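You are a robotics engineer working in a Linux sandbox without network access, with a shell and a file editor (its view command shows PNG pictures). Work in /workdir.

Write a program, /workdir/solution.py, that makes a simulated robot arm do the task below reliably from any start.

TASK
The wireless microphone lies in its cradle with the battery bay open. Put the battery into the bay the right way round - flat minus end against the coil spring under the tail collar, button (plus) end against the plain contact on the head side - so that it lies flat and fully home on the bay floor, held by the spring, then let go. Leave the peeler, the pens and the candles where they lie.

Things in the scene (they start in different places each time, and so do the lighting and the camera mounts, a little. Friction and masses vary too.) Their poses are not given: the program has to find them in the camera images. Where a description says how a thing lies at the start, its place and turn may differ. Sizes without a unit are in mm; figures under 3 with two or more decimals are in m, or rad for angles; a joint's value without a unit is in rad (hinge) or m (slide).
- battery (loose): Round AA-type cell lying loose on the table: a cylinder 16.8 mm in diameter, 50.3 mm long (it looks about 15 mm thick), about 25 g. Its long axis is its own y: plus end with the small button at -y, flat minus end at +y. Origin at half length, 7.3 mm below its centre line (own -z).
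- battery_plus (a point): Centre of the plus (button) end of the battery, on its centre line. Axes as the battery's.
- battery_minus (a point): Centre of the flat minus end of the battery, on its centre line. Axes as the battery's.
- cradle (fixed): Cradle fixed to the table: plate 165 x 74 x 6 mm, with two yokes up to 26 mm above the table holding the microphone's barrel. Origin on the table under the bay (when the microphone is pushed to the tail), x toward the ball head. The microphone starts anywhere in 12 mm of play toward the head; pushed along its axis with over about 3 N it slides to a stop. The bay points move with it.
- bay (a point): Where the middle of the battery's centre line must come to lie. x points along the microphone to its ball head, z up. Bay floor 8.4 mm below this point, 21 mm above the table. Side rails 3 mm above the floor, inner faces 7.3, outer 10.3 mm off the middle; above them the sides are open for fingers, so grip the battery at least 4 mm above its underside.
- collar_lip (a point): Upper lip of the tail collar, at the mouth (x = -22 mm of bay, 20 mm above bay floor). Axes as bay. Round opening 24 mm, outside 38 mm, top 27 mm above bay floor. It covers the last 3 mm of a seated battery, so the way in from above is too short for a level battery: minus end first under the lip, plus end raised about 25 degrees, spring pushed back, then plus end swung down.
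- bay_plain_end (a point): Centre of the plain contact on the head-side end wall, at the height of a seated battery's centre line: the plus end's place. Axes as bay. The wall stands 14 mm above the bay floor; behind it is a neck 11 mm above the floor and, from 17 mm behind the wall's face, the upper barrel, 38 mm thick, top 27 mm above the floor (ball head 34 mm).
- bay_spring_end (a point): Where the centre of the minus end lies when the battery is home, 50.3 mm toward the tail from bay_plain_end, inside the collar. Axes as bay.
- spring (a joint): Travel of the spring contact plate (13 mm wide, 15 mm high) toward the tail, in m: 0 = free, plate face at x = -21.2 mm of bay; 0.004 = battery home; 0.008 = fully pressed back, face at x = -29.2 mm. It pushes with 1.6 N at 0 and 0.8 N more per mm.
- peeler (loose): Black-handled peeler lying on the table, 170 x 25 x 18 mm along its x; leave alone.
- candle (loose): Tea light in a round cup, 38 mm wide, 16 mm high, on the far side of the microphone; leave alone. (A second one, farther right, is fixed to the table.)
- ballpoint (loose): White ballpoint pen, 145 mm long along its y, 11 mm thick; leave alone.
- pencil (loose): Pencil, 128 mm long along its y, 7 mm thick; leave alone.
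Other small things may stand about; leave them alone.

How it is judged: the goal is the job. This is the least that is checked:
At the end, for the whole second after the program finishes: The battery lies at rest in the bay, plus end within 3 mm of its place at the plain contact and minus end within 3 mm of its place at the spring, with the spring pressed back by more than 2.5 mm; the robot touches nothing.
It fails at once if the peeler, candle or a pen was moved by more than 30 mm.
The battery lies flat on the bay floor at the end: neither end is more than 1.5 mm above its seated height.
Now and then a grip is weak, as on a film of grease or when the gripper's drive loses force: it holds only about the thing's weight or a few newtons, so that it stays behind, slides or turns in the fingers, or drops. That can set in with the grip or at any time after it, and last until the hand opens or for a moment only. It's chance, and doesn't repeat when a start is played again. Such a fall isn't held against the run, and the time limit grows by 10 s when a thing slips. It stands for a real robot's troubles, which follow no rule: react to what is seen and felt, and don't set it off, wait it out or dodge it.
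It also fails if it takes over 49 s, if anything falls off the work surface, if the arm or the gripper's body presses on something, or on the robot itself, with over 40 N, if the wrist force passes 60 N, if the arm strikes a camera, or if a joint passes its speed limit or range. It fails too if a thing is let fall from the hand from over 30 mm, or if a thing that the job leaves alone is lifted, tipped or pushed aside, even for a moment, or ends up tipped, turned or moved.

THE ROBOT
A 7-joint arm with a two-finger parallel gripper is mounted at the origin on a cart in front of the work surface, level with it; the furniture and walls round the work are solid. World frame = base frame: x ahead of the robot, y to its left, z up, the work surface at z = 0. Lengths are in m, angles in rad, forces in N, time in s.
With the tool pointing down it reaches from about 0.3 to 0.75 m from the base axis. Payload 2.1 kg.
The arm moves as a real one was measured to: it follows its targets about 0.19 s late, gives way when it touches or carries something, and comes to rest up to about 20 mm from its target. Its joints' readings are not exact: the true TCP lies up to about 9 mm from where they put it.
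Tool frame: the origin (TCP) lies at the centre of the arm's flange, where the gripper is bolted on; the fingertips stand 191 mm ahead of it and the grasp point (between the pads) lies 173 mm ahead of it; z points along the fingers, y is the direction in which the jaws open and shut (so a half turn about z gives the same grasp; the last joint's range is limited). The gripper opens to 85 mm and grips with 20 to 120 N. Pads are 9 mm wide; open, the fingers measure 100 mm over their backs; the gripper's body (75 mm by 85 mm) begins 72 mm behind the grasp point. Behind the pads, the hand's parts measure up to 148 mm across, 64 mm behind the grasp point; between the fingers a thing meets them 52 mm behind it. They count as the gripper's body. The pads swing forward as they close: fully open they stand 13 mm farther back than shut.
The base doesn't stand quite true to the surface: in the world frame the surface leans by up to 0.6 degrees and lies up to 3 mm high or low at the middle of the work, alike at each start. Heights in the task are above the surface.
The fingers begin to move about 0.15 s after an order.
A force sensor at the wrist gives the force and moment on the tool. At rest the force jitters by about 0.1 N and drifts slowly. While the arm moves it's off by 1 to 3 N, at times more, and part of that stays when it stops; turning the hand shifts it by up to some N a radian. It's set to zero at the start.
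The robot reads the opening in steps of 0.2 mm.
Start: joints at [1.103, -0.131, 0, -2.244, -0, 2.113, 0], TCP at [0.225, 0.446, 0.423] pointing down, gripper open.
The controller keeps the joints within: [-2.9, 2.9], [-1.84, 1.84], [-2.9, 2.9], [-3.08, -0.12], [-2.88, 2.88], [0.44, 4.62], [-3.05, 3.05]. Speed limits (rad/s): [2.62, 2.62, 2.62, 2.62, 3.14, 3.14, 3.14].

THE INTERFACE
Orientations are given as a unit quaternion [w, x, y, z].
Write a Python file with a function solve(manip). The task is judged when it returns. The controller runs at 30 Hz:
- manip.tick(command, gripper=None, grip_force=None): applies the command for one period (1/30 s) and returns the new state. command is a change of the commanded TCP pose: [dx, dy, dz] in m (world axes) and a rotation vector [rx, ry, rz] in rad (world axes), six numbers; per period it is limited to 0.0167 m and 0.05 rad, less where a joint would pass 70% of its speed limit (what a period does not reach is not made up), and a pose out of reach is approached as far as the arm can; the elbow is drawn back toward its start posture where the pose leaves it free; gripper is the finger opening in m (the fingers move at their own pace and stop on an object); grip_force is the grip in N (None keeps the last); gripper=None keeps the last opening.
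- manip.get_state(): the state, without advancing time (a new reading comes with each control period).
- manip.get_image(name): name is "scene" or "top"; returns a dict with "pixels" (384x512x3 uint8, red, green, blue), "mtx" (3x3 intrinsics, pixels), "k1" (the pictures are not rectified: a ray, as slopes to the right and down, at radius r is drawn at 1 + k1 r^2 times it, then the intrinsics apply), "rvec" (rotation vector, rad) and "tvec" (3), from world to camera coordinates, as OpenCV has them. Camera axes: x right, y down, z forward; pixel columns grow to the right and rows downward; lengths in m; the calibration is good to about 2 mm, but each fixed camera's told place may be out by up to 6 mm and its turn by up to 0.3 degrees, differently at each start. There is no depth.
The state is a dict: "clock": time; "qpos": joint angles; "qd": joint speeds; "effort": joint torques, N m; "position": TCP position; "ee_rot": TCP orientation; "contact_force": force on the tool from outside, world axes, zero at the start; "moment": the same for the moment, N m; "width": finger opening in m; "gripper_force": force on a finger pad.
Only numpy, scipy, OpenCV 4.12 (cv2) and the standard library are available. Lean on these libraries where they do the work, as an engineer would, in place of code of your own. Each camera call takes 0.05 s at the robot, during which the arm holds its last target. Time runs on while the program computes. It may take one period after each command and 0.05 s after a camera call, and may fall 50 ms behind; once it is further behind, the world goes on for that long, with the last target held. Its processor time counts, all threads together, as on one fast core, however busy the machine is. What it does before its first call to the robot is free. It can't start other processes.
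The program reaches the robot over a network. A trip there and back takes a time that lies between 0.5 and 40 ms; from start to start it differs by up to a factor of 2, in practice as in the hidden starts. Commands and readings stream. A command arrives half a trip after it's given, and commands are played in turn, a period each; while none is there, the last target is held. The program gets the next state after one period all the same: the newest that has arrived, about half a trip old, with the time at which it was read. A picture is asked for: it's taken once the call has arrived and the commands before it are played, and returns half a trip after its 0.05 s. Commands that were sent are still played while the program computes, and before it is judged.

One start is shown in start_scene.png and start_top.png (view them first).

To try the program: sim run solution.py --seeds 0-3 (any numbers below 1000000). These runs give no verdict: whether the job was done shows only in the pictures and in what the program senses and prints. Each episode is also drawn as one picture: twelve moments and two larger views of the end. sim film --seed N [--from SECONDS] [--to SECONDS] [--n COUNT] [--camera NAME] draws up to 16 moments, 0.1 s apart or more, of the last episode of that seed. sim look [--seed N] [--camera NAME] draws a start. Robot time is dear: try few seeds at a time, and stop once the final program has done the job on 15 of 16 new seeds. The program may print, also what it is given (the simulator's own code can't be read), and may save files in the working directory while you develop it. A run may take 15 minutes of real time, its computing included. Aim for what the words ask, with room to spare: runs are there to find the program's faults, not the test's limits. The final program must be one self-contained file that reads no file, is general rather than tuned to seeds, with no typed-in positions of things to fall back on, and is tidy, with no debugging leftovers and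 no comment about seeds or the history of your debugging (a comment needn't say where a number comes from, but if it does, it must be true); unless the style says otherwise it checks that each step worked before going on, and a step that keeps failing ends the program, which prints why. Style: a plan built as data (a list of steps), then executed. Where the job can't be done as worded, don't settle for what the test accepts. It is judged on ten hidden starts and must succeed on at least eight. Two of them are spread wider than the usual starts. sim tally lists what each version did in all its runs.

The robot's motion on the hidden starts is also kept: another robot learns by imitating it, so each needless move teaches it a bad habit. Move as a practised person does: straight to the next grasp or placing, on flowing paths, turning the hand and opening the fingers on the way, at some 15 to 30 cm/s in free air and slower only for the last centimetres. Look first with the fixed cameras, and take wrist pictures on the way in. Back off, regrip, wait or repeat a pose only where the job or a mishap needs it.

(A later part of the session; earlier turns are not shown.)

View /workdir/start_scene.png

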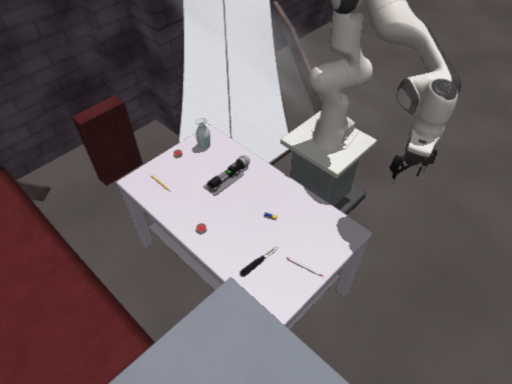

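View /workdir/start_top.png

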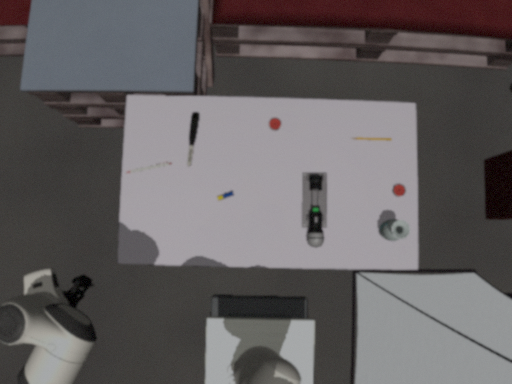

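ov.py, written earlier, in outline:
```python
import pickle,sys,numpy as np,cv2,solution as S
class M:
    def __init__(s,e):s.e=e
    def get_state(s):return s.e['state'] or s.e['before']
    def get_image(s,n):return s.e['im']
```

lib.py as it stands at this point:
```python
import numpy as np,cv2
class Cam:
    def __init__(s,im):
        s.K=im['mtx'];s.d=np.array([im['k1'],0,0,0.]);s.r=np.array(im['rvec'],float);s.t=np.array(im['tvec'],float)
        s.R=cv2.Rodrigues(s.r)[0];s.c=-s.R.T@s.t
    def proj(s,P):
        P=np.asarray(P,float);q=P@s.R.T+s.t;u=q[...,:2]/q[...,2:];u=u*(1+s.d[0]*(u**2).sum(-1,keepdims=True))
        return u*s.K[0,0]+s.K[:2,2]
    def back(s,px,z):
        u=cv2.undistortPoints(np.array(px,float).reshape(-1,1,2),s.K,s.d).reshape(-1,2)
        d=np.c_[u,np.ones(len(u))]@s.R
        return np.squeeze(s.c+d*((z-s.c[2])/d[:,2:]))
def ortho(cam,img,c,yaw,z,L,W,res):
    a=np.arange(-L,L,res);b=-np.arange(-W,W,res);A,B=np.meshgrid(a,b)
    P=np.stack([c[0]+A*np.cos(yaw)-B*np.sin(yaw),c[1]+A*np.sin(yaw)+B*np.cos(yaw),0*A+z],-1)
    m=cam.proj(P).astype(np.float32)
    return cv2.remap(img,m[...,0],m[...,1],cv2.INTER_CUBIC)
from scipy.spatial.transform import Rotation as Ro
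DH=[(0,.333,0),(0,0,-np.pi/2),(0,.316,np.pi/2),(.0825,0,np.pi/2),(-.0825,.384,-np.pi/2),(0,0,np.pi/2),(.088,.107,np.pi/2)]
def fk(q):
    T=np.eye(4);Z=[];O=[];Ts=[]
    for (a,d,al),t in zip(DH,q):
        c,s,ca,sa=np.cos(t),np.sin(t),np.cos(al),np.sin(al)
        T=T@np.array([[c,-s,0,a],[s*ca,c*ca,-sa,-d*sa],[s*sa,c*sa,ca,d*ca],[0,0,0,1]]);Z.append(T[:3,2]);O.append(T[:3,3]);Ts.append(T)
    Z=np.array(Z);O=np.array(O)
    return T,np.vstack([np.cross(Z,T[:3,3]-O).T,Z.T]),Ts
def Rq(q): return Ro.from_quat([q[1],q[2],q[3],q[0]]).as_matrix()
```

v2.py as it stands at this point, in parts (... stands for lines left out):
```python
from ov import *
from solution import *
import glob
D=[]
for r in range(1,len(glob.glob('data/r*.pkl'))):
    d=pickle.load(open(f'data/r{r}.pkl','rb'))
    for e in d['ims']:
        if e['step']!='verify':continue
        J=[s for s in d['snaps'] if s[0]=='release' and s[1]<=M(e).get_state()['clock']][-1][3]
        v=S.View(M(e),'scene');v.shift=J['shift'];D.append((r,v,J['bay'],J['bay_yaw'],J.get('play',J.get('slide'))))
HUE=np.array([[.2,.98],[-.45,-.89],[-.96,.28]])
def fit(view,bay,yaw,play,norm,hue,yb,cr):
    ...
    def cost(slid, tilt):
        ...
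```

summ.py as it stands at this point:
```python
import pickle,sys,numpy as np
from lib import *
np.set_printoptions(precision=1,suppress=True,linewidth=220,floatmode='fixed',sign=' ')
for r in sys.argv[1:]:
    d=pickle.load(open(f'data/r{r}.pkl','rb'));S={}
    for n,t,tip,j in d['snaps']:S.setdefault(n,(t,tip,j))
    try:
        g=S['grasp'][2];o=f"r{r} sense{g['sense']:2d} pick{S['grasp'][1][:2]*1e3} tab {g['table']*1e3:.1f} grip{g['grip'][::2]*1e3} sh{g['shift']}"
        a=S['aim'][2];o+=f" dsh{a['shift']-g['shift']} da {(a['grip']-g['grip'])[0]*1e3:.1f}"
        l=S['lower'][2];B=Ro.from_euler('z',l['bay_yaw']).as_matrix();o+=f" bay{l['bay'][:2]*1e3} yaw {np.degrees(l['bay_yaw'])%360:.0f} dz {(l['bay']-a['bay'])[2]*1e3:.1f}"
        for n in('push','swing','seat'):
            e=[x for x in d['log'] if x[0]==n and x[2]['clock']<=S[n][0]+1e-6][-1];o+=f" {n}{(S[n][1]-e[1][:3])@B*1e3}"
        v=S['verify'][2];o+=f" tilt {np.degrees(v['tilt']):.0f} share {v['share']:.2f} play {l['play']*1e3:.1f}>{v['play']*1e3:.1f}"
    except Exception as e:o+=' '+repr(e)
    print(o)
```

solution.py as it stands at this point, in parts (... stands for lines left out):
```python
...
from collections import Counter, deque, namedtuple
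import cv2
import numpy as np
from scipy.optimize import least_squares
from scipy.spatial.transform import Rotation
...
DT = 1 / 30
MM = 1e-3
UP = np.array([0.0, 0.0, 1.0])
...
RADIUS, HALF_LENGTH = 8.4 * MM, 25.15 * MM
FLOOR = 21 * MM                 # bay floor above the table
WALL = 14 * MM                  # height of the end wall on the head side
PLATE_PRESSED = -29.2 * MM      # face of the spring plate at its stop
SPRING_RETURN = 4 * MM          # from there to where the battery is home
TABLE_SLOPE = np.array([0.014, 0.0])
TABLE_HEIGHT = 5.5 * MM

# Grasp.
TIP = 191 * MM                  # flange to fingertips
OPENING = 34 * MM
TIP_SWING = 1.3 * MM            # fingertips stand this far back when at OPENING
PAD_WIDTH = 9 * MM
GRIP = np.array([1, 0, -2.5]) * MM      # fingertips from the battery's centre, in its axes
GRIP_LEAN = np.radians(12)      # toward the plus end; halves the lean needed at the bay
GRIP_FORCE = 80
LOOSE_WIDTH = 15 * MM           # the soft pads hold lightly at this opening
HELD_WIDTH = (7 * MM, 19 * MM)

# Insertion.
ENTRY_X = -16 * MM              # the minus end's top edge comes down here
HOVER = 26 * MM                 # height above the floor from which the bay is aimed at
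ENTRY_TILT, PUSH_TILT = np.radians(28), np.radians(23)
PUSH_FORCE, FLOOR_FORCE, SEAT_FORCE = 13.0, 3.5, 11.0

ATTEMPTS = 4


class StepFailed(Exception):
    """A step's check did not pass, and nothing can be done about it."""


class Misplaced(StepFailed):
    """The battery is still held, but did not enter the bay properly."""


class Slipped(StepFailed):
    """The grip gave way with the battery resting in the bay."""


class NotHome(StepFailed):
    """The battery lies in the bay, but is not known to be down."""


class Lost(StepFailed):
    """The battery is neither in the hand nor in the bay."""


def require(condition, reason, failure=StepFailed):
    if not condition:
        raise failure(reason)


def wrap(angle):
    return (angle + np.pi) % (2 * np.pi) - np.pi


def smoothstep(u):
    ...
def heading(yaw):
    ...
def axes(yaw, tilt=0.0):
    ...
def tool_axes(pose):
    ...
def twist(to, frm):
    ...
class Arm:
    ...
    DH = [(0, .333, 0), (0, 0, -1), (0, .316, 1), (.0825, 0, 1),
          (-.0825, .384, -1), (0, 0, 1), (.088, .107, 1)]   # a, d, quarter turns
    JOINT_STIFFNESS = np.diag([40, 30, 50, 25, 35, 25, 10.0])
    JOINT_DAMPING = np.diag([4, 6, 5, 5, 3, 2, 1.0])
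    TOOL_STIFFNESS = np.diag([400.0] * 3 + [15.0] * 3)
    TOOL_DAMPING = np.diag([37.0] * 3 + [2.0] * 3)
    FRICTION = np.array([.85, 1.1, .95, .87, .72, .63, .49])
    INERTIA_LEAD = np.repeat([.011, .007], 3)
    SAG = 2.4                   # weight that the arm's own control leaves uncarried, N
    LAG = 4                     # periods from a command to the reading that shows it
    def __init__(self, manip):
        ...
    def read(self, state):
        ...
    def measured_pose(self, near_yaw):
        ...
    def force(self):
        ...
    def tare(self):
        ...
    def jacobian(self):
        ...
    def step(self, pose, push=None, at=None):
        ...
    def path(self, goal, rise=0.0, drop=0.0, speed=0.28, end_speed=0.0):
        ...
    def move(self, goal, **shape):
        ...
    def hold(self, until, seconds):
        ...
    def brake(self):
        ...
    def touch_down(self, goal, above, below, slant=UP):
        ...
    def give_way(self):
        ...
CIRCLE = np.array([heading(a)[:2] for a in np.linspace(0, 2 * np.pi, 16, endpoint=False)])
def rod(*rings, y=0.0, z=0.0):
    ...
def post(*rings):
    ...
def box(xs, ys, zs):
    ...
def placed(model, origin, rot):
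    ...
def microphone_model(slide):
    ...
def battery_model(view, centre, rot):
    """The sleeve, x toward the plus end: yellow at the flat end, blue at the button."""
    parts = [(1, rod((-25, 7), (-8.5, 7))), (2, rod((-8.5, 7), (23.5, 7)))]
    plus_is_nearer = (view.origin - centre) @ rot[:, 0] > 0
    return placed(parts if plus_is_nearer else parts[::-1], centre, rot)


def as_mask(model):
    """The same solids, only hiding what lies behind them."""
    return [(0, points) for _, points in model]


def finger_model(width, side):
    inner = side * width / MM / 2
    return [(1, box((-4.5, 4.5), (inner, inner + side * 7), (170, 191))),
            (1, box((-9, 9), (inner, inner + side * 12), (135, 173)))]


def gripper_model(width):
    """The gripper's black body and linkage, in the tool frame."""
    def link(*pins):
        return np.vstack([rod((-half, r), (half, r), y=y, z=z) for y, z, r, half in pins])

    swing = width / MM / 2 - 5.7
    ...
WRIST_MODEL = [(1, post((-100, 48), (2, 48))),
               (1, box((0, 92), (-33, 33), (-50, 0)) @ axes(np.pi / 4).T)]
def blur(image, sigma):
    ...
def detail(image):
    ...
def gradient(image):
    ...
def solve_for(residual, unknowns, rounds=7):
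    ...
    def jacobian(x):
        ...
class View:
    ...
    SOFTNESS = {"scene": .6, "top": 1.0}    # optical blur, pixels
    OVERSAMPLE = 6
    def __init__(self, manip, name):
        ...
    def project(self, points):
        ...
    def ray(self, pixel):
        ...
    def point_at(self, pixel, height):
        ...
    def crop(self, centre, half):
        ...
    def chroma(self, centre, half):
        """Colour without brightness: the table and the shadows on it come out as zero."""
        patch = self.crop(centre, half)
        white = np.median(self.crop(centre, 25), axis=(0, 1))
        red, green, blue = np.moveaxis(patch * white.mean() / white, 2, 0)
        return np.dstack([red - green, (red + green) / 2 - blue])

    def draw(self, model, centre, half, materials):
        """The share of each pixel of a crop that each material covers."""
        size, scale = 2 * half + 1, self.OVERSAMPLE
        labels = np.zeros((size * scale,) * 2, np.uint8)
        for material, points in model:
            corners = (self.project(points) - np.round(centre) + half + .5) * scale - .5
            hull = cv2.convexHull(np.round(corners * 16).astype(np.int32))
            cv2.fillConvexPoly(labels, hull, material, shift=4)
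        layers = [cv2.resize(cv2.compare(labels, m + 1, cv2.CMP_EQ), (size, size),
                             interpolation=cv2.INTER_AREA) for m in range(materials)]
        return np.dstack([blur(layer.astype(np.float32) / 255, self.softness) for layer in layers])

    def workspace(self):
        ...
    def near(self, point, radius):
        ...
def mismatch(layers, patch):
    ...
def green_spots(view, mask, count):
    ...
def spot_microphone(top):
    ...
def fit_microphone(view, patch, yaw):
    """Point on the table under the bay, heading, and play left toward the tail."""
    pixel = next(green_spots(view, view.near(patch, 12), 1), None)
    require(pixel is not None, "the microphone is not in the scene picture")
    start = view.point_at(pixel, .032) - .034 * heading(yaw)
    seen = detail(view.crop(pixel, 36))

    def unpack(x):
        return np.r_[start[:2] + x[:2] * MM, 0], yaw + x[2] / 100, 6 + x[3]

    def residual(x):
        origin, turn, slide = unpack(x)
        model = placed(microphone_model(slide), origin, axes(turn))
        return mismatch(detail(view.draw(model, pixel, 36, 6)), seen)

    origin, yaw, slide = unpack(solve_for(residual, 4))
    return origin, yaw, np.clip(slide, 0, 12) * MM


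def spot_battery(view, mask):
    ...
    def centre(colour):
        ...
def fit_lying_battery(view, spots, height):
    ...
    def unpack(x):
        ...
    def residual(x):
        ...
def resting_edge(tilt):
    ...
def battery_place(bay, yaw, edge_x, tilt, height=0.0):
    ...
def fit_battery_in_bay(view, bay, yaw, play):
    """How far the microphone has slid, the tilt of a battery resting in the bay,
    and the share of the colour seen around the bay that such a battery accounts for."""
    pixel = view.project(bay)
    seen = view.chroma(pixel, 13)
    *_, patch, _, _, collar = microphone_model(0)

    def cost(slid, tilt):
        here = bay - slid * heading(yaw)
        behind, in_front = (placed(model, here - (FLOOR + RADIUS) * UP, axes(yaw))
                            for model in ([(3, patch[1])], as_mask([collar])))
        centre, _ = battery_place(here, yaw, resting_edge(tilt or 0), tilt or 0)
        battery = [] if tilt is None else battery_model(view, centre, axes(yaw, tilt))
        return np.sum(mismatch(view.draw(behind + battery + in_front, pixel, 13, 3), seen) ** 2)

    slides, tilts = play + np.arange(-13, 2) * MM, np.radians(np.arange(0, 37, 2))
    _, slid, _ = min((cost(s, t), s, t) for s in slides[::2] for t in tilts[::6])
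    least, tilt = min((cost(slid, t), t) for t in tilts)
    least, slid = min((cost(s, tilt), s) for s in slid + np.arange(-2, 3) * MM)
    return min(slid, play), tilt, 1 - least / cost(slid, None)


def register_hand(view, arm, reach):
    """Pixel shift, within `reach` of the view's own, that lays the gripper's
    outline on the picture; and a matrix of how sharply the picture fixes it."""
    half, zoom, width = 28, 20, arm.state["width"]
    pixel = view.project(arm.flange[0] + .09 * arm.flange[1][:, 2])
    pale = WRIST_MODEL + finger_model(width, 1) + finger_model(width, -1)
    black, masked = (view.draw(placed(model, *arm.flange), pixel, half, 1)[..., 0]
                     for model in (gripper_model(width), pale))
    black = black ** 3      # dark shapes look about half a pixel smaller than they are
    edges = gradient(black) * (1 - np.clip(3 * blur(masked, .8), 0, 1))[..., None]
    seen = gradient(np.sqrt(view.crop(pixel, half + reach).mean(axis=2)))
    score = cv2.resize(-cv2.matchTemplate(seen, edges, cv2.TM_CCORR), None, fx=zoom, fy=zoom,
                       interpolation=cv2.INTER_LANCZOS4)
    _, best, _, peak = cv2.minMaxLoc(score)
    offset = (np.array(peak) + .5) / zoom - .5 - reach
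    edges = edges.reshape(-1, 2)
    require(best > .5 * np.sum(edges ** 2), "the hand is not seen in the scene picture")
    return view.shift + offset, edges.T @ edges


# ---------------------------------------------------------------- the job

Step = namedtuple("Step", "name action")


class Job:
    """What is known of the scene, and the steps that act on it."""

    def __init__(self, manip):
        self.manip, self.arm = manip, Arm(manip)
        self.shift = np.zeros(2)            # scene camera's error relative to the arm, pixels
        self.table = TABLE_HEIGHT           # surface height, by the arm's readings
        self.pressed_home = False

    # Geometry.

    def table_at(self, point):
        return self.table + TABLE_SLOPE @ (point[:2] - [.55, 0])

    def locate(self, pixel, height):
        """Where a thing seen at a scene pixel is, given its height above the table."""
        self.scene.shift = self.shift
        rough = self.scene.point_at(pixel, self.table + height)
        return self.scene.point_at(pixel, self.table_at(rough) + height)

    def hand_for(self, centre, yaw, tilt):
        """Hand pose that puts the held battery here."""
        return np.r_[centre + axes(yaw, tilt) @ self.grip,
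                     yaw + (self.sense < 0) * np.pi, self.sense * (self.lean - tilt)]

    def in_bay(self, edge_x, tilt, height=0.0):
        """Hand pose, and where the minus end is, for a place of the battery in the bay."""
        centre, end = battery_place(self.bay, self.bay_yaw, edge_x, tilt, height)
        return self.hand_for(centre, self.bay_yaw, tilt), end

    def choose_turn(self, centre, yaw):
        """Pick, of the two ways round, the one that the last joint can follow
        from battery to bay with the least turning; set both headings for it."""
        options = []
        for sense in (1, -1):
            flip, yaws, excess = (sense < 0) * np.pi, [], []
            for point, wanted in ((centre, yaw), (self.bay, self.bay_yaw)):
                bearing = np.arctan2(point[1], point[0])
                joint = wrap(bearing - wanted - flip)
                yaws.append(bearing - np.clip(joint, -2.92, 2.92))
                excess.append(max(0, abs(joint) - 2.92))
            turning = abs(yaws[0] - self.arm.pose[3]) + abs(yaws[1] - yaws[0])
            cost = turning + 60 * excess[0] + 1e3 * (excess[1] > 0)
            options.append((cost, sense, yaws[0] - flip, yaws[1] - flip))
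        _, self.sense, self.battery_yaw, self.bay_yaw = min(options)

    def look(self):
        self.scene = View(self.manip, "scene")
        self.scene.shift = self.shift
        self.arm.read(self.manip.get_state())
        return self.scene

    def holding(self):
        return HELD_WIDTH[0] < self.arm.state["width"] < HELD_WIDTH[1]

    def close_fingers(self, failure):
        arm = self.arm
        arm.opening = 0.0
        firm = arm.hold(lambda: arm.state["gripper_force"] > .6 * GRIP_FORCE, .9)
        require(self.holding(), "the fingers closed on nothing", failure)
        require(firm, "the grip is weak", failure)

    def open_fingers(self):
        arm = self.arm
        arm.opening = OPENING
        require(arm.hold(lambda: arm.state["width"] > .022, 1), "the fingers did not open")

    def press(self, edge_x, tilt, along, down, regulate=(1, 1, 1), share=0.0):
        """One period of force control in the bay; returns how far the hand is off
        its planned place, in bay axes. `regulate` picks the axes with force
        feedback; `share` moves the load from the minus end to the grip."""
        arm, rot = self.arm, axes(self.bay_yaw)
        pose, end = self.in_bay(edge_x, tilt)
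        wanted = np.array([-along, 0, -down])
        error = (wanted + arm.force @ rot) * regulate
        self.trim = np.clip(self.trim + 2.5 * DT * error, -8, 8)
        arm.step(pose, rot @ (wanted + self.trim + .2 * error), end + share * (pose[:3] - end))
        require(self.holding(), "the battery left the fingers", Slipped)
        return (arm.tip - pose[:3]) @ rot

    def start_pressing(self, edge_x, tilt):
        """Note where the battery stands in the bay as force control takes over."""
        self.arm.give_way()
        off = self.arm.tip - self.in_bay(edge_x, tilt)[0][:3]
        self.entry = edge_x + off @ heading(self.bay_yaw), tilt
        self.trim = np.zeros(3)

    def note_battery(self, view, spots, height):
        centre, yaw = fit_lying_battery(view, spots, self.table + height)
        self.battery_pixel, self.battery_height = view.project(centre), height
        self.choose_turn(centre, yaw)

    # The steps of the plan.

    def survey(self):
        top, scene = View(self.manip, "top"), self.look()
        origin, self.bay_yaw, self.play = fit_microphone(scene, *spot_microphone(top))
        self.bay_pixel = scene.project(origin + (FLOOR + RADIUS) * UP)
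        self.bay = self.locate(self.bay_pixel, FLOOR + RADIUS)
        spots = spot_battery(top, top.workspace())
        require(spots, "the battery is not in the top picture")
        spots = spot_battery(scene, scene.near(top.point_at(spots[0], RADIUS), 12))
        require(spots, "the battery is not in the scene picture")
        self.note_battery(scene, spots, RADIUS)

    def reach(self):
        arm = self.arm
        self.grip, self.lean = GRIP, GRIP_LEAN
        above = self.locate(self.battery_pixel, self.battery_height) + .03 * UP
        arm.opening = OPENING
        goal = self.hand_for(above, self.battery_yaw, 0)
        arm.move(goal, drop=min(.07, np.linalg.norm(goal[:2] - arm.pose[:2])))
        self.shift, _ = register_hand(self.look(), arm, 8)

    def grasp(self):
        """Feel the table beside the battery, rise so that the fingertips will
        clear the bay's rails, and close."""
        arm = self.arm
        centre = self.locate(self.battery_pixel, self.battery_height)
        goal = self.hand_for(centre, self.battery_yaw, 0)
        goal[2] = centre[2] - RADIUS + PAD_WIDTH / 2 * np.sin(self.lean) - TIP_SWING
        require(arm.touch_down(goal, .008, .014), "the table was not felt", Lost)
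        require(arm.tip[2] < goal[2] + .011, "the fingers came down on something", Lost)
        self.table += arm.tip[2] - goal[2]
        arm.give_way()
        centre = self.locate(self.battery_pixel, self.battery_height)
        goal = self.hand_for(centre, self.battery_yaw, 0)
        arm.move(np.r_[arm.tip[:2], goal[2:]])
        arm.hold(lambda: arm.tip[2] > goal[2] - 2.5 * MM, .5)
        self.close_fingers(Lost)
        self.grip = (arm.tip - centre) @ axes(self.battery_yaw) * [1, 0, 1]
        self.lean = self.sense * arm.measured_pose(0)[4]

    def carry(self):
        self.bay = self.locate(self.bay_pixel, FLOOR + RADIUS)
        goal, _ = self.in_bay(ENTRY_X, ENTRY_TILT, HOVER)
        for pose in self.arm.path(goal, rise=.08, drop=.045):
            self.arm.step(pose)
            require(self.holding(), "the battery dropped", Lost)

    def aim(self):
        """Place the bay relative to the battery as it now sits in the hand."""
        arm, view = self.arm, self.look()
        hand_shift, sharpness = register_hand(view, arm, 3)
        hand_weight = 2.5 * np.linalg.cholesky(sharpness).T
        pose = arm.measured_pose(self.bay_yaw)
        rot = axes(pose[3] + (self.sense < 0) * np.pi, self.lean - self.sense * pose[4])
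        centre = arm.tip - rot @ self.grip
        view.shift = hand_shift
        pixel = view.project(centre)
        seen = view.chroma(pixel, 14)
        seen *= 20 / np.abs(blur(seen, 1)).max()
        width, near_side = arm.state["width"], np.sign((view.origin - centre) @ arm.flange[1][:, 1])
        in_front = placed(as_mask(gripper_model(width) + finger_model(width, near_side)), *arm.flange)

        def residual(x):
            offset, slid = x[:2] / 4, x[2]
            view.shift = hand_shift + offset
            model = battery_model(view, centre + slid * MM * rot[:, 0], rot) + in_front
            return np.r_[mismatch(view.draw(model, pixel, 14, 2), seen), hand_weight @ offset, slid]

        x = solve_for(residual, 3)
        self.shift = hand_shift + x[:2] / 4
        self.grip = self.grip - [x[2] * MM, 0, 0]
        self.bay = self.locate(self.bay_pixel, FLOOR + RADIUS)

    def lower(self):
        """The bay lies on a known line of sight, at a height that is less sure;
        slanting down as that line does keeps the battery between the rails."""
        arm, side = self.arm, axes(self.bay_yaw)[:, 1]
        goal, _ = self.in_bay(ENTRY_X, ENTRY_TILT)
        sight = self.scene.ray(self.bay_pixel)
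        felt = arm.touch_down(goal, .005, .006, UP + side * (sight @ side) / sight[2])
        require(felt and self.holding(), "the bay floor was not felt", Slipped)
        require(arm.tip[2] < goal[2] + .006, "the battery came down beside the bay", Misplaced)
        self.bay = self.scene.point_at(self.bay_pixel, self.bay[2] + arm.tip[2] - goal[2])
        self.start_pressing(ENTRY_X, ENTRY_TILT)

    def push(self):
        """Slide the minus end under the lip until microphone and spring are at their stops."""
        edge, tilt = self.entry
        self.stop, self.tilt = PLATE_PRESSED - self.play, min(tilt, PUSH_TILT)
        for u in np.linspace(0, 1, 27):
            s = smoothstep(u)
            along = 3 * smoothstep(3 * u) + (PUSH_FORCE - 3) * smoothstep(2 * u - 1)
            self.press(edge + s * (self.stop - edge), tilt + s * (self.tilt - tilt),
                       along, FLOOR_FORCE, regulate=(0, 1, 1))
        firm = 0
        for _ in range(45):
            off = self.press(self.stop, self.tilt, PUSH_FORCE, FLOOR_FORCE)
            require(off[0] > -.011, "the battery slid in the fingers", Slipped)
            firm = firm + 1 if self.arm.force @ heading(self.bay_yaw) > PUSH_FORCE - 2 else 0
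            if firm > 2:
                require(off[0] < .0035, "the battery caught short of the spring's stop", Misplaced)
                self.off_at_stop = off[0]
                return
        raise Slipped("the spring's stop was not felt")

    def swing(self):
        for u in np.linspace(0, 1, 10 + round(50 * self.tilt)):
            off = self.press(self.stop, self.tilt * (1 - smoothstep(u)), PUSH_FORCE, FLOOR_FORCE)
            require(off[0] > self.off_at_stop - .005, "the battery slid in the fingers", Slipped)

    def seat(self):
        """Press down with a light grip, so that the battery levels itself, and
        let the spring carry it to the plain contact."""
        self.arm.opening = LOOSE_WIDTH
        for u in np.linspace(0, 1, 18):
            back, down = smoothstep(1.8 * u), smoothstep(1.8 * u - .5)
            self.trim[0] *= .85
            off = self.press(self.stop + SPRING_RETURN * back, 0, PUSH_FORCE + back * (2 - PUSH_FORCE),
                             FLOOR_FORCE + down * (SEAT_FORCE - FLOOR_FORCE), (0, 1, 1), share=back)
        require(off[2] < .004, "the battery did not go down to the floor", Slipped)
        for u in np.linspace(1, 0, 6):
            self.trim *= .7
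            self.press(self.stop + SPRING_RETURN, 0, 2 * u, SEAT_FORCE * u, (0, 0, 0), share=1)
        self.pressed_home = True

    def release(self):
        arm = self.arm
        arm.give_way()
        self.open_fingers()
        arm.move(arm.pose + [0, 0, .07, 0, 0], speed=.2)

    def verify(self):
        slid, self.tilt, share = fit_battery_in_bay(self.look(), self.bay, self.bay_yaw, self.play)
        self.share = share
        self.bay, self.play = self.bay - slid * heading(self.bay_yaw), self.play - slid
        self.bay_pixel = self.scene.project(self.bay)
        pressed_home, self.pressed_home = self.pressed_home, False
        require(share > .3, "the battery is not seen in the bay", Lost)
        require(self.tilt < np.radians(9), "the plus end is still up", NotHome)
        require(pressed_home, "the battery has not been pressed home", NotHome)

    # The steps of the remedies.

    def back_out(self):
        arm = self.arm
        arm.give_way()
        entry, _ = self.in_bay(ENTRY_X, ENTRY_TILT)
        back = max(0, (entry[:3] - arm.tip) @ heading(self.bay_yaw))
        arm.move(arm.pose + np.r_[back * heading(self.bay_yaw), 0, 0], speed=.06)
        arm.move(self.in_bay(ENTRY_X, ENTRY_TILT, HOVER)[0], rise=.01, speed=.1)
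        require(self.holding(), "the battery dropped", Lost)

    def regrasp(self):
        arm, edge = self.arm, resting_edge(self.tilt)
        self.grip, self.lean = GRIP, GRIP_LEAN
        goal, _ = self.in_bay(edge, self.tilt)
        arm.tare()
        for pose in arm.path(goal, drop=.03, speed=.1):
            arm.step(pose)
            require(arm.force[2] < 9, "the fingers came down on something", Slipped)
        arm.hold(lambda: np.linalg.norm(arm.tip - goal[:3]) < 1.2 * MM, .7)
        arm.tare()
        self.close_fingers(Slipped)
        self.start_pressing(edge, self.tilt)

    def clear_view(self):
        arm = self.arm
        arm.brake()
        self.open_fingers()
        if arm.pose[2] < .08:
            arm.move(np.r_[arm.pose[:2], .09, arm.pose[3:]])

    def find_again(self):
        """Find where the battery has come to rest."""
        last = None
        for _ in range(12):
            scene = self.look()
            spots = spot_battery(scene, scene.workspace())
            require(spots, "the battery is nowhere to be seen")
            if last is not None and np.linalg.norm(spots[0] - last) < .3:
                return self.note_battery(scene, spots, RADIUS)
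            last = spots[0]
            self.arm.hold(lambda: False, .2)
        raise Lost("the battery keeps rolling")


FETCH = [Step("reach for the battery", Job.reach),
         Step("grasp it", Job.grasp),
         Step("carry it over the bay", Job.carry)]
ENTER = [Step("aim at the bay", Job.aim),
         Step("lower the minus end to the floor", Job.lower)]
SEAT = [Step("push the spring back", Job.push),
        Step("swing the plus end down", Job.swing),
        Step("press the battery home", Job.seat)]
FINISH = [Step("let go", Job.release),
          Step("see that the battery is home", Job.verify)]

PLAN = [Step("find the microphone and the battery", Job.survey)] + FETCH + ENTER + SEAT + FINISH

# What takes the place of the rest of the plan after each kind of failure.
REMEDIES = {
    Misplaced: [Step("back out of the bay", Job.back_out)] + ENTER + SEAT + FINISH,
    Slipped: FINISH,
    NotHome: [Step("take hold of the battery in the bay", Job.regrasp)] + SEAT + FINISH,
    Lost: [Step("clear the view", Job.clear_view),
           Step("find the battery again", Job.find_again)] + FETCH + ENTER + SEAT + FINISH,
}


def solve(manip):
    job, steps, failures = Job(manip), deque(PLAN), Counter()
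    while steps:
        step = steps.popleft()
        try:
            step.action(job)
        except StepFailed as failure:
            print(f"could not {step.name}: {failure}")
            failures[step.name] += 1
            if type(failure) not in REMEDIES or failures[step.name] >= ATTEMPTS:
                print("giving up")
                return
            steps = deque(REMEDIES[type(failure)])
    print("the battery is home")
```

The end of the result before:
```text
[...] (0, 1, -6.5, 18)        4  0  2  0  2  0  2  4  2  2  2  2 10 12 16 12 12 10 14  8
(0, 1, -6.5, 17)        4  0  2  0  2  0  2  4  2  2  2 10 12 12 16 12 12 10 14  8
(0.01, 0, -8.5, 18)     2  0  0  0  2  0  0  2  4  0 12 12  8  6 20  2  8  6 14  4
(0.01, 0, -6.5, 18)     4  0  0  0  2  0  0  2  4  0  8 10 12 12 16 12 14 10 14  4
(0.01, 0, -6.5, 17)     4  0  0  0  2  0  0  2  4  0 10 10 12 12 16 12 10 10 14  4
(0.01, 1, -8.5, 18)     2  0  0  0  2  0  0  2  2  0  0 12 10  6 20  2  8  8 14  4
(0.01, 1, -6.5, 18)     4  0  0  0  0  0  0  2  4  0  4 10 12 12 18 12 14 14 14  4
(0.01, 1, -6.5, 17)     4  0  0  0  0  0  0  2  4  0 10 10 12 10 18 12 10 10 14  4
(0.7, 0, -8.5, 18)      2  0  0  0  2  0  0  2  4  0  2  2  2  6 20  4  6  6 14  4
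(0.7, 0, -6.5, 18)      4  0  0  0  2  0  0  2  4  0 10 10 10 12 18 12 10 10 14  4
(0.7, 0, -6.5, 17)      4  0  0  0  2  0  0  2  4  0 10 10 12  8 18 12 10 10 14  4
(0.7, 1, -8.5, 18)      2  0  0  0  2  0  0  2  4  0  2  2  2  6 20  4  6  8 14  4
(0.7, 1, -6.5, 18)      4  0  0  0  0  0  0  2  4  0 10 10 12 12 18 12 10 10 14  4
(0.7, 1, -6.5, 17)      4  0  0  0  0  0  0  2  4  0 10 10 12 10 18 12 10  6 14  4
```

```bash
cd /workdir; python3 - <<'E'
exec(open('/workdir/ed.py').read())
rep('''    seen = view.chroma(pixel, 13)
''','''    light = view.crop(pixel, 13).mean(axis=2, keepdims=True)
    seen = view.chroma(pixel, 13) / (light - .7 * light.min() + 5)      # evens out shadows
''')
rep("self.tilt < np.radians(9)","self.tilt < np.radians(13)")
save()
E
cat > cal.py <<'E'
from ov import *
from lib import fk
import glob
from scipy.optimize import least_squares
rows=[];tags=[]
def Jtip(q,d=.191):
    T,J,_=fk(q);r=T[:3,2]*d;return T[:3,3]+r,J[:3]+np.cross(J[3:].T,r).T
for r in range(1,len(glob.glob('data/r*.pkl'))):
    d=pickle.load(open(f'data/r{r}.pkl','rb'));S_={}
    for n,t,tip,j in d['snaps']:S_.setdefault(n,(t,tip,j))
    if 'seat' not in S_ or S_['seat'][0]>S_['verify'][0]:continue
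    st=lambda t:[l[2] for l in d['log'] if l[2]['clock']<=t+1e-6][-1]
    side=S.axes(S_['seat'][2]['bay_yaw'])[:,1]
    a,Ja=Jtip(st(S_['push'][0])['qpos']);b,Jb=Jtip(st(S_['seat'][0])['qpos'])
    rows.append((np.r_[side@(Jb-Ja),0,0]*2.5,side@(b-a)*2.5e3));tags.append('drift')
    ims={}
    for e in d['ims']:ims.setdefault(e['step'],e)
    o={}
    for n in('reach','aim','verify'):
        e=ims[n];v=S.View(M(e),'scene');arm=S.Arm(M(e));sh=S.register_hand(v,arm,8)[0] if n!='aim' else S_['aim'][2]['shift']
        p,J=Jtip(arm.state['qpos'],.1 if n!='aim' else .19);P=np.array([(v.project(p+1e-3*k)-v.project(p))*1e3 for k in np.eye(3)]).T;o[n]=(sh,P@J)
    print(r,o['aim'][0]-o['reach'][0],o['verify'][0]-o['reach'][0],S.register_hand(S.View(M(ims['aim']),'scene'),S.Arm(M(ims['aim'])),8)[0]-o['reach'][0])
    for k in(0,1):
        rows.append((np.r_[(o['aim'][1]-o['reach'][1])[k],np.eye(2)[k]*1e3]*3,-(o['aim'][0]-o['reach'][0])[k]*3e3/1e3*1e0));rows[-1]=(np.r_[(o['aim'][1]-o['reach'][1])[k]/1e3,np.eye(2)[k]*.05]*3,rows[-1][1]);tags.append('uv'[k])
A=np.array([r[0] for r in rows]);b=np.array([r[1] for r in rows]);tags=np.array(tags)
x=np.linalg.solve(A.T@A+np.eye(9)/15**2,-A.T@b);print('mrad',x)
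for t in('drift','u','v'):print(t,b[tags==t],(A@x+b)[tags==t])
E
OMP_NUM_THREADS=1 python3 cal.py
```

```text
1 [0.5  1.41] [-0.1  1.7] [0.05 0.9 ]
2 [0.69 1.4 ] [0.05 0.55] [0.15 0.25]
3 [-0.33  0.42] [-0.6   0.65] [-0.25  0.25]
4 [0.7  2.24] [1.  1.4] [0.65 1.3 ]
5 [1.44 0.73] [0.55 1.1 ] [0.9 0.9]
6 [0.51 1.01] [-0.2  0.8] [0.4  0.35]
7 [1.34 1.26] [0.2 0.7] [-0.15 -0.2 ]
8 [0.76 2.24] [0.5  1.75] [0.35 1.35]
9 [1.98 0.45] [0.95 0.25] [1.6 0.4]
mrad [ 15.83 -10.75  -0.87 -13.97  12.37   2.71   0.    21.95   2.2 ]
drift [-5.21 -6.74 -3.05 -7.56 -2.96 -6.11 -6.47 -6.07 -3.51] [ 1.1  -0.33  2.82 -1.2   0.22 -1.53 -1.02 -0.14  0.06]
u [-1.5  -2.08  0.99 -2.11 -4.33 -1.52 -4.01 -2.27 -5.93] [-1.21  0.99  1.73 -0.01 -0.98  1.49 -2.13  0.42 -0.94]
v [-4.23 -4.2  -1.25 -6.72 -2.18 -3.04 -3.78 -6.73 -1.36] [-0.26 -0.96  2.01 -1.36  0.5  -1.02  0.28 -1.56  2.31]
```

```bash
cd /workdir; python3 - <<'E'
exec(open('/workdir/ed.py').read())
rep('''class Slipped(StepFailed):''','''class Askew(StepFailed):
    """The battery is still held, but not as it was picked up."""


class Slipped(StepFailed):''')
rep('''class Lost(StepFailed):
    """The battery is neither in the hand nor in the bay."""
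''','''class Lost(StepFailed):
    """The battery is not in the hand, and its place is not known."""


class FellIn(StepFailed):
    """The battery has dropped into the bay."""
''')
rep("        self.pressed_home = False\n\n    # Geometry","        self.table_felt = self.backed_out = self.pressed_home = False\n        self.off = np.zeros(3)              # hand's offset from its planned place, in bay axes\n\n    # Geometry")
between("    def press(self","    def start_pressing",'''    def press(self, edge_x, tilt, along, down, regulate=(1, 1, 1), share=0.0):
        """One period of force control in the bay. `regulate` picks the bay axes with
        force feedback; `share` moves the load from the minus end to the grip."""
        arm, rot = self.arm, axes(self.bay_yaw)
        pose, end = self.in_bay(edge_x, tilt)
        wanted = np.array([-along, 0, -down])
        error = (wanted + arm.force @ rot) * regulate
        self.trim = np.clip(self.trim + 2.5 * DT * error, -8, 8)
        arm.step(pose, rot @ (wanted + self.trim + .2 * error), end + share * (pose[:3] - end))
        self.off = (arm.tip - pose[:3]) @ rot
        require(self.holding(), "the battery left the fingers", Slipped)
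        require(arm.opening > 0 or arm.state["gripper_force"] > 10, "the grip is weak", Slipped)

''')
rep("off = self.press(","self.press(");rep("require(off[","require(self.off[");rep("self.off_at_stop = off[0]","self.off_at_stop = self.off[0]")
between("    def note_battery","    # The steps of the plan",'''    def note_battery(self, centre, yaw, height=RADIUS):
        self.battery_pixel, self.battery_height = self.scene.project(centre), height
        self.choose_turn(centre, yaw)

    def beside_microphone(self, point, margin):
        x, y, _ = (point - self.bay) @ axes(self.bay_yaw)
        return -.07 - margin < x < .145 + margin and abs(y) < margin

    def wait_until_still(self, picture):
        """The last view and the battery's spots in it, once they have stopped moving."""
        last = None
        for _ in range(20):
            view = picture()
            spots = spot_battery(view, view.workspace())
            if spots is None or (last is not None and np.linalg.norm(spots[0] - last) < .3):
                return view, spots
            last = spots[0]
            self.arm.hold(lambda: False, .2)
        raise Lost("the battery keeps rolling")

''')
rep("        self.note_battery(scene, spots, RADIUS)\n","        self.note_battery(*fit_lying_battery(scene, spots, RADIUS))\n")
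rep('''        arm.opening = OPENING
        goal = self.hand_for(above''','''        arm.opening = NARROW_OPENING if self.beside_microphone(above, .065) else OPENING
        goal = self.hand_for(above''')
rep("OPENING = 34 * MM","OPENING, NARROW_OPENING = 34 * MM, 26 * MM")
between('        require(arm.tip[2] < goal[2] + .011',"        centre = self.locate(self.battery_pixel, self.battery_height)\n        goal = self.hand_for(centre, self.battery_yaw, 0)\n        arm.move",'''        higher = arm.tip[2] - goal[2]
        require(higher < .009, "the fingers came down on something", Lost)
        if not (self.table_felt and higher > .0035):    # else a finger is on the cradle's plate
            self.table += higher
        self.table_felt, self.backed_out = True, False
        arm.give_way()
''')
rep("        arm.move(np.r_[arm.tip[:2], goal[2:]])","        arm.move(np.r_[arm.tip[:2], max(goal[2], arm.tip[2] + 1.5 * MM), goal[3:]])")
rep("GRIP_FORCE, .9)","GRIP_FORCE, .7)")
rep("register_hand(view, arm, 3)","register_hand(view, arm, 4)")
rep('''        arm, view = self.arm, self.look()
        hand_shift''','''        arm, view = self.arm, self.look()
        require(self.holding(), "the battery dropped", Lost)
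        hand_shift''')
between("    def release(self)","    # The steps of the remedies",'''    def release(self):
        arm = self.arm
        self.bay = self.bay + self.off[1] * axes(self.bay_yaw)[:, 1]    # as the rails have shown
        self.shift = self.shift + self.bay_pixel - self.scene.project(self.bay)
        self.off = np.zeros(3)
        arm.give_way()
        self.open_fingers()
        arm.move(arm.pose + [0, 0, CLEAR, 0, 0], speed=.2)

    def verify(self):
        slid, self.tilt, share = fit_battery_in_bay(self.look(), self.bay, self.bay_yaw, self.play)
        self.bay, self.play = self.bay - slid * heading(self.bay_yaw), self.play - slid
        self.bay_pixel = self.scene.project(self.bay)
        pressed_home, self.pressed_home = self.pressed_home, False
        require(share > .3, "the battery is not seen in the bay", Lost)
        require(self.tilt < np.radians(13), "the plus end is still up", NotHome)
        require(pressed_home, "the battery has not been pressed home", NotHome)

''')
rep("HOVER = 26","CLEAR = 70 * MM                 # height above it at which the open hand is out of the way\nHOVER = 26")
rep('''        require(self.holding(), "the battery dropped", Lost)

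    def regrasp(self):
        arm, edge = self.arm, resting_edge(self.tilt)
''','''        require(self.holding(), "the battery dropped", Lost)
        again, self.backed_out, self.off = self.backed_out, True, np.zeros(3)
        require(not again, "the battery has turned in the fingers", Askew)

    def put_down(self):
        """Lay the battery where it was picked up."""
        arm = self.arm
        goal = self.hand_for(self.locate(self.battery_pixel, self.battery_height), self.battery_yaw, 0)
        arm.move(goal + [0, 0, .04, 0, 0], rise=.05, drop=.04)
        require(arm.touch_down(goal, .025, .008), "the table was not felt", Lost)
        arm.give_way()

    def regrasp(self):
        arm = self.arm
        if self.tilt < np.radians(13):      # small tilts are read about 3 degrees high
            self.tilt = max(0.0, self.tilt - np.radians(3))
        edge = resting_edge(self.tilt)
''')
between("    def find_again","FETCH =",'''    def find_again(self):
        scene, spots = self.wait_until_still(self.look)
        if spots:
            centre, yaw = fit_lying_battery(scene, spots, self.table + RADIUS)
            if not self.beside_microphone(centre, .09):
                return self.note_battery(centre, yaw)
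        # At the microphone, only the top camera tells in it from behind it.
        arm = self.arm
        turn = max(np.arctan2(self.bay[1], self.bay[0]), 0) + .7
        wrist_turn = turn - np.arctan2(arm.pose[1], arm.pose[0])
        arm.move(np.r_[.45 * heading(turn)[:2], .15, arm.pose[3] + wrist_turn, 0], rise=.05)
        top, spots = self.wait_until_still(lambda: View(self.manip, "top"))
        require(spots, "the battery is nowhere to be seen")
        centre, yaw = fit_lying_battery(top, spots, RADIUS)
        along, aside, _ = (centre - self.bay_from_top) @ axes(self.bay_yaw)
        right_way_round = np.cos(yaw - self.bay_yaw) > .95
        if abs(aside) < .009 and abs(along) < .03 and right_way_round:
            raise FellIn("it lies in the bay")
        require(not (abs(aside) < .018 and -.07 < along < .145), "it lies on the microphone")
        height = RADIUS + PLATE * (abs(aside) < .037 and -.075 < along < .09)
        centre = self.bay + axes(self.bay_yaw) @ [along, aside, height - FLOOR - RADIUS]
        self.note_battery(centre, yaw, height)

    def return_to_bay(self):
        self.grip, self.lean = GRIP, GRIP_LEAN
        self.arm.move(self.in_bay(resting_edge(0), 0, CLEAR)[0], drop=.03)
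        self.shift, _ = register_hand(self.look(), self.arm, 4)
        self.bay = self.locate(self.bay_pixel, FLOOR + RADIUS)


''')
rep('''        origin, self.bay_yaw, self.play = fit_microphone(scene, *spot_microphone(top))
''','''        patch, yaw = spot_microphone(top)
        origin, self.bay_yaw, self.play = fit_microphone(scene, patch, yaw)
        self.first_top = top
''')
rep('''        along, aside, _ = (centre - self.bay_from_top) @ axes(self.bay_yaw)
''','''        origin, _, _ = fit_microphone(top, *spot_microphone(self.first_top))
        along, aside, _ = (centre - origin) @ axes(self.bay_yaw)
''')
rep("        self.first_top = top\n","        self.patch_from_top = patch\n")
rep("fit_microphone(top, *spot_microphone(self.first_top))","fit_microphone(top, self.patch_from_top, self.bay_yaw)")
rep("the microphone is not in the scene picture","the microphone is hidden")
rep("WALL = 14","PLATE = 6 * MM                  # the cradle's plate\nWALL = 14")
between("FINISH = [","def solve(manip)",'''CHECK = [Step("see that the battery is home", Job.verify)]
FINISH = [Step("let go", Job.release)] + CHECK
SEARCH = [Step("clear the view", Job.clear_view),
          Step("find the battery on the table", Job.find_again)]

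PLAN = [Step("find the microphone and the battery", Job.survey)] + FETCH + ENTER + SEAT + FINISH

# What takes the place of the rest of the plan after each kind of failure.
REMEDIES = {
    Misplaced: [Step("back out of the bay", Job.back_out)] + ENTER + SEAT + FINISH,
    Askew: [Step("put the battery down", Job.put_down)] + SEARCH + FETCH + ENTER + SEAT + FINISH,
    Slipped: FINISH,
    NotHome: [Step("take hold of the battery in the bay", Job.regrasp)] + SEAT + FINISH,
    Lost: SEARCH + FETCH + ENTER + SEAT + FINISH,
    FellIn: [Step("return to the bay", Job.return_to_bay)] + CHECK,
}


''')
save()
E
sed -i "s/ share {v\['share'\]:.2f}//" summ.py
for p in drop_lift:9 drop_mid:10 drop_late:11 drop_aim:12; do echo "{'hook':'${p%:*}'}" > opts.txt; echo == $p; sim run dev.py --seeds ${p#*:}-${p#*:}; done
```

```text
== drop_lift:9
seed 9: ran (21.87 s, 0.23 s of it while the program computed)
  peaks (forces smoothed over 0.04 s; joint_speed as a share of its limit): {'wrist_N': 16.14, 'joint_speed': 0.39}
  printed:
    could not lower the minus end to the floor: the bay floor was not felt
    could not see that the battery is home: the battery is not seen in the bay
    the battery is home
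    r12 survey:0.1 reach:2.3 grasp:4.2 carry:6.5 aim:6.6 lower:7.7 release:8.6 verify:8.7 clear_view:8.9 find_again:9.2 reach:11.6 grasp:13.5 carry:15.7 aim:15.8 lower:16.7 push:17.7 swing:18.7 seat:19.5 release:20.5 verify:20.5
seed 9 drawn, picture: /workdir/pics/film_27_9.png
1 run
== drop_mid:10
seed 10: ran (18.05 s, 0.26 s of it while the program computed)
  peaks (forces smoothed over 0.04 s; joint_speed as a share of its limit): {'wrist_N': 15.5, 'joint_speed': 0.59}
  printed:
    could not carry it over the bay: the battery dropped
    the battery is home
    r13 survey:0.1 reach:2.8 grasp:4.7 carry:6.0 clear_view:6.6 find_again:7.7 reach:8.7 grasp:10.5 carry:11.9 aim:12.0 lower:12.9 push:13.9 swing:14.9 seat:15.7 release:16.6 verify:16.7
seed 10 drawn, picture: /workdir/pics/film_28_10.png
1 run
== drop_late:11
seed 11: ran (20.47 s, 0.28 s of it while the program computed)
  peaks (forces smoothed over 0.04 s; joint_speed as a share of its limit): {'wrist_N': 15.35, 'joint_speed': 0.43}
  printed:
    could not lower the minus end to the floor: the bay floor was not felt
    could not see that the battery is home: the battery is not seen in the bay
    the battery is home
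    r14 survey:0.1 reach:2.8 grasp:4.7 carry:6.3 aim:6.4 lower:7.5 release:8.5 verify:8.6 clear_view:8.8 find_again:9.4 reach:11.0 grasp:12.9 carry:14.5 aim:14.5 lower:15.3 push:16.3 swing:17.3 seat:18.1 release:19.1 verify:19.1
seed 11 drawn, picture: /workdir/pics/film_29_11.png
1 run
== drop_aim:12
seed 12: ran (15.3 s, 0.16 s of it while the program computed)
  peaks (forces smoothed over 0.04 s; joint_speed as a share of its limit): {'wrist_N': 16.52, 'joint_speed': 0.35}
  printed:
    could not lower the minus end to the floor: the bay floor was not felt
    could not see that the battery is home: the plus end is still up
    the battery is home
    r15 survey:0.1 reach:2.3 grasp:4.2 carry:6.3 aim:6.3 lower:7.4 release:8.3 verify:8.4 regrasp:10.3 push:11.3 swing:12.2 seat:13.0 release:13.9 verify:14.0
seed 12 drawn, picture: /workdir/pics/film_30_12.png
1 run
```

```bash
cd /workdir; python3 - <<'E'
exec(open('/workdir/ed.py').read())
between("    def aim(self)","    def lower(self)",'''    def aim(self):
        """Place the bay relative to the battery as it now sits in the hand."""
        arm, view = self.arm, self.look()
        require(self.holding(), "the battery dropped", Lost)
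        pose = arm.measured_pose(self.bay_yaw)
        rot = axes(pose[3] + (self.sense < 0) * np.pi, self.lean - self.sense * pose[4])
        self.shift, slid, share = fit_held_battery(view, arm, arm.tip - rot @ self.grip, rot,
                                                   self.bay, self.bay_yaw)
        require(share > .3, "the battery is not seen where it was gripped", Askew)
        self.grip = self.grip - [slid, 0, 0]
        self.bay = self.locate(self.bay_pixel, FLOOR + RADIUS)

''')
rep('''    return view.shift + offset, edges.T @ edges

''','''    return view.shift + offset, edges.T @ edges


def fit_held_battery(view, arm, centre, rot, bay, bay_yaw):
    """The camera's pixel shift by hand and battery together, how far the battery sits
    from `centre` along its axis, and the share of the colour seen that it accounts for."""
    bay_pixel = view.project(bay)
    hand_shift, sharpness = register_hand(view, arm, 4)
    hand_weight = HW * np.linalg.cholesky(sharpness).T
    view.shift = hand_shift
    pixel = view.project(centre)
    seen = view.even_chroma(pixel, 14) if EVEN else view.chroma(pixel, 14)
    seen *= 20 / np.abs(blur(seen, 1)).max()
    width, near_side = arm.state["width"], np.sign((view.origin - centre) @ arm.flange[1][:, 1])
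    in_front = placed(as_mask(gripper_model(width) + finger_model(width, near_side)), *arm.flange)

    def left_over(x, with_battery=True):
        view.shift = hand_shift + x[:2] / 4
        model = neck_and_collar(view.point_at(bay_pixel, bay[2]), bay_yaw)[0]
        if with_battery:
            model += battery_model(view, centre + x[2] * MM * rot[:, 0], rot)
        return mismatch(view.draw(model + in_front, pixel, 14, 3), seen)

    x = solve_for(lambda x: np.r_[left_over(x), hand_weight @ x[:2] / 4, x[2]], 3)
    share = 1 - np.sum(left_over(x) ** 2) / np.sum(left_over(x, False) ** 2)
    return hand_shift + x[:2] / 4, x[2] * MM, share

''')
rep('''def as_mask(model):
    """The same solids, only hiding what lies behind them."""
    return [(0, points) for _, points in model]
''','''def as_mask(model):
    """The same solids, only hiding what lies behind them."""
    return [(0, points) for _, points in model]


def neck_and_collar(bay, yaw):
    """The parts of the microphone that matter among a battery's colours:
    the green patch behind it and the collar in front of it."""
    *_, (_, patch), _, _, collar = microphone_model(0)
    return [placed(model, bay - (FLOOR + RADIUS) * UP, axes(yaw))
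            for model in ([(3, patch)], as_mask([collar]))]
''')
between("    light = view.crop(pixel, 13)","    def cost(slid","    seen = view.even_chroma(pixel, 13)\n\n")
between("        behind, in_front = (placed","        centre, _ = battery_place(here","        behind, in_front = neck_and_collar(here, yaw)\n")
rep('''    def draw(self''','''    def even_chroma(self, centre, half):
        """Chroma that is about as strong in shadow as in light."""
        light = self.crop(centre, half).mean(axis=2, keepdims=True)
        return self.chroma(centre, half) / (light - .7 * light.min() + 5)

    def draw(self''')
rep("ATTEMPTS = 4","ATTEMPTS = 4\nHW=2.5;EVEN=0;BR=7")
rep("rod((-25, 7), (-8.5, 7))), (2, rod((-8.5, 7), (23.5, 7))","rod((-25, BR), (-8.5, BR))), (2, rod((-8.5, BR), (23.5, BR))")
rep('''            require(self.holding(), "the battery dropped", Lost)

    def aim''','''            require(self.holding(), "the battery dropped", Lost)
            require(self.arm.state["gripper_force"] > WEAK_FORCE, "the grip went weak", Askew)

    def aim''')
rep('''arm.state["gripper_force"] > 10,''','''arm.state["gripper_force"] > WEAK_FORCE,''')
rep("GRIP_FORCE = 80","GRIP_FORCE, WEAK_FORCE = 80, 10")
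between('''        goal = self.hand_for(self.locate(self.battery_pixel, self.battery_height), self.battery_yaw, 0)''',"    def regrasp",'''        arm.brake()
        centre = self.locate(self.battery_pixel, self.battery_height)
        goal = self.hand_for(centre, self.battery_yaw, 0)
        height, away = min(.04, arm.pose[2] - goal[2]), np.linalg.norm(goal[:2] - arm.pose[:2])
        arch = min(.04, away / 2)
        for pose in arm.path(goal + [0, 0, height, 0, 0], rise=arch, drop=arch):
            require(self.holding(), "the battery dropped", Lost)
            arm.step(pose)
        arm.touch_down(goal, .6 * height, .003)
        arm.give_way()

''')
rep('''"""The battery is still held, but not as it was picked up."""''','''"""The battery is between the fingers, but not firmly or not as it was picked up."""''')
save()
E
cat > aimeval.py <<'E'
from ov import *
import glob,itertools
np.set_printoptions(precision=1,floatmode='fixed',sign=' ')
D=[]
for r in range(1,len(glob.glob('data/r*.pkl'))):
    d=pickle.load(open(f'data/r{r}.pkl','rb'));sn=d['snaps'];ims=[e for e in d['ims'] if e['step']=='aim'];k=0
    for i,s in enumerate(sn):
        if s[0]!='aim':continue
        ok=[x[0] for x in sn[i+1:i+5]]==['lower','push','swing','seat'];truth=None
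        if ok:
            l=sn[i+1][3];B=S.axes(l['bay_yaw']);e=[x for x in d['log'] if x[0]=='push' and x[2]['clock']<=sn[i+2][1]+1e-6][-1]
            truth=l['bay']+B@((sn[i+2][2]-e[1][:3])@B*[1,1,0])-B[:,0]*(s[3]['grip'][0]-sn[i-1][3]['grip'][0])*-.92
        D.append((r,ims[k],sn[i-1][3],truth));k+=1
def ev(hw,even,br):
    S.HW,S.EVEN,S.BR=hw,even,br;o=[];sh=[]
    for r,e,J,truth in D:
        v=S.View(M(e),'scene');v.shift=J['shift'];a=S.Arm(M(e));pose=a.measured_pose(J['bay_yaw']);rot=S.axes(pose[3]+(J['sense']<0)*np.pi,J['lean']-J['sense']*pose[4])
        shift,slid,share=S.fit_held_battery(v,a,a.tip-rot@J['grip'],rot,J['bay'],J['bay_yaw']);sh.append(share*10)
        if truth is not None:v.shift=shift;o.append(((truth-v.point_at(J['bay_pixel'],truth[2]))@S.axes(J['bay_yaw']))[:2]*1e3+[slid*.92e3,0])
    o=np.array(o);print(hw,even,br,'mean',o.mean(0),'sd',o.std(0),'y',o[:,1],'share',np.array(sh))
for p in itertools.product((1,2.5,6),(0,1),(7,5.8)):ev(*p)
E
OMP_NUM_THREADS=1 python3 aimeval.py
```

```text
1 0 7 mean [-3.0 -1.6] sd [ 0.7  1.2] y [-1.4 -2.3 -0.8 -2.2  0.8 -2.1 -2.1  0.1 -1.0 -1.8 -4.2 -2.0] share [ 9.1  8.6  7.7  8.3  9.1  6.5  6.7  8.1  7.0  7.1  7.0  0.1  7.7  8.8  7.8  8.7  7.2]
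1 0 5.8 mean [-3.1 -1.8] sd [ 0.7  1.3] y [-2.5 -2.3 -1.1 -2.4  1.0 -3.2 -2.3 -0.7 -0.7 -1.7 -4.2 -2.0] share [ 9.1  8.7  7.8  8.5  9.1  6.8  6.8  8.3  7.1  7.2  7.1  0.1  7.7  8.9  8.1  9.0  7.3]
1 1 7 mean [-3.1 -2.3] sd [ 0.9  1.6] y [-3.0 -2.0 -2.5 -3.0  0.3 -2.6 -2.6  0.7 -0.8 -3.5 -5.6 -2.9] share [ 8.5  5.1  7.2  6.9  7.3  5.7  7.5  5.2  6.7  6.9  6.7  0.0  7.1  8.2  7.0  7.0  6.4]
1 1 5.8 mean [-3.1 -2.3] sd [ 1.1  1.9] y [-2.4 -2.0 -2.9 -2.9  1.2 -4.0 -1.7  0.3 -0.1 -3.9 -5.7 -2.9] share [ 8.5  5.1  7.1  6.9  7.1  6.0  7.4  5.3  6.7  6.8  6.9  0.0  7.2  8.4  7.2  7.1  6.6]
2.5 0 7 mean [-3.1 -1.6] sd [ 0.7  1.3] y [-1.2 -2.1 -0.8 -2.1  0.8 -3.1 -1.9  0.2 -0.9 -1.8 -4.2 -2.1] share [ 9.1  8.6  7.7  8.3  9.1  6.6  6.6  8.1  7.0  7.1  6.9  0.0  7.7  8.8  7.9  8.7  7.2]
2.5 0 5.8 mean [-3.1 -1.6] sd [ 0.7  1.2] y [-1.9 -2.2 -1.1 -2.2  1.0 -3.0 -1.4 -0.4 -0.7 -1.8 -4.0 -2.1] share [ 9.1  8.7  7.8  8.5  9.1  6.8  6.7  8.3  7.1  7.2  7.1  0.0  7.7  8.9  8.1  9.0  7.3]
2.5 1 7 mean [-3.2 -2.3] sd [ 1.0  1.6] y [-2.4 -2.3 -2.7 -2.9  0.3 -3.6 -2.6  1.1 -0.9 -3.4 -5.1 -2.8] share [ 8.5  5.1  7.3  6.9  7.3  5.8  7.5  5.2  6.7  6.9  6.6  0.0  7.1  8.2  7.0  7.0  6.4]
2.5 1 5.8 mean [-3.1 -2.4] sd [ 1.0  1.7] y [-2.4 -1.9 -3.1 -2.8  1.1 -4.0 -2.5 -0.7 -0.3 -3.8 -5.4 -3.0] share [ 8.5  5.1  7.1  6.9  7.1  6.0  7.5  5.2  6.7  6.8  6.8  0.0  7.2  8.3  7.2  7.1  6.6]
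6 0 7 mean [-3.1 -1.5] sd [ 0.6  1.2] y [-1.4 -2.0 -0.9 -2.3  0.7 -1.9 -1.7  0.5 -0.8 -1.8 -3.9 -2.4] share [ 9.1  8.6  7.7  8.3  9.1  6.5  6.6  8.1  7.0  7.1  7.0  0.0  7.7  8.8  7.8  8.6  7.1]
6 0 5.8 mean [-3.1 -1.6] sd [ 0.7  1.3] y [-1.4 -2.2 -0.9 -2.3  1.0 -2.4 -1.3 -0.5 -0.6 -1.8 -4.3 -2.4] share [ 9.0  8.7  7.7  8.5  9.1  6.7  6.7  8.3  7.1  7.2  7.1  0.0  7.7  8.9  8.1  8.9  7.3]
6 1 7 mean [-3.1 -2.2] sd [ 0.9  1.5] y [-2.2 -1.7 -2.4 -2.9  0.3 -2.4 -2.4  0.3 -1.0 -3.3 -5.3 -2.9] share [ 8.5  5.1  7.2  6.9  7.3  5.6  7.5  5.2  6.7  6.9  6.5  0.0  7.0  8.2  6.9  6.9  6.4]
6 1 5.8 mean [-3.1 -2.2] sd [ 0.9  1.7] y [-2.2 -2.2 -2.4 -2.8  1.1 -3.6 -1.9 -0.1 -0.5 -3.7 -5.4 -3.0] share [ 8.5  5.1  7.0  6.9  7.1  6.0  7.4  5.3  6.7  6.8  6.8  0.0  7.2  8.4  7.2  7.1  6.6]
```

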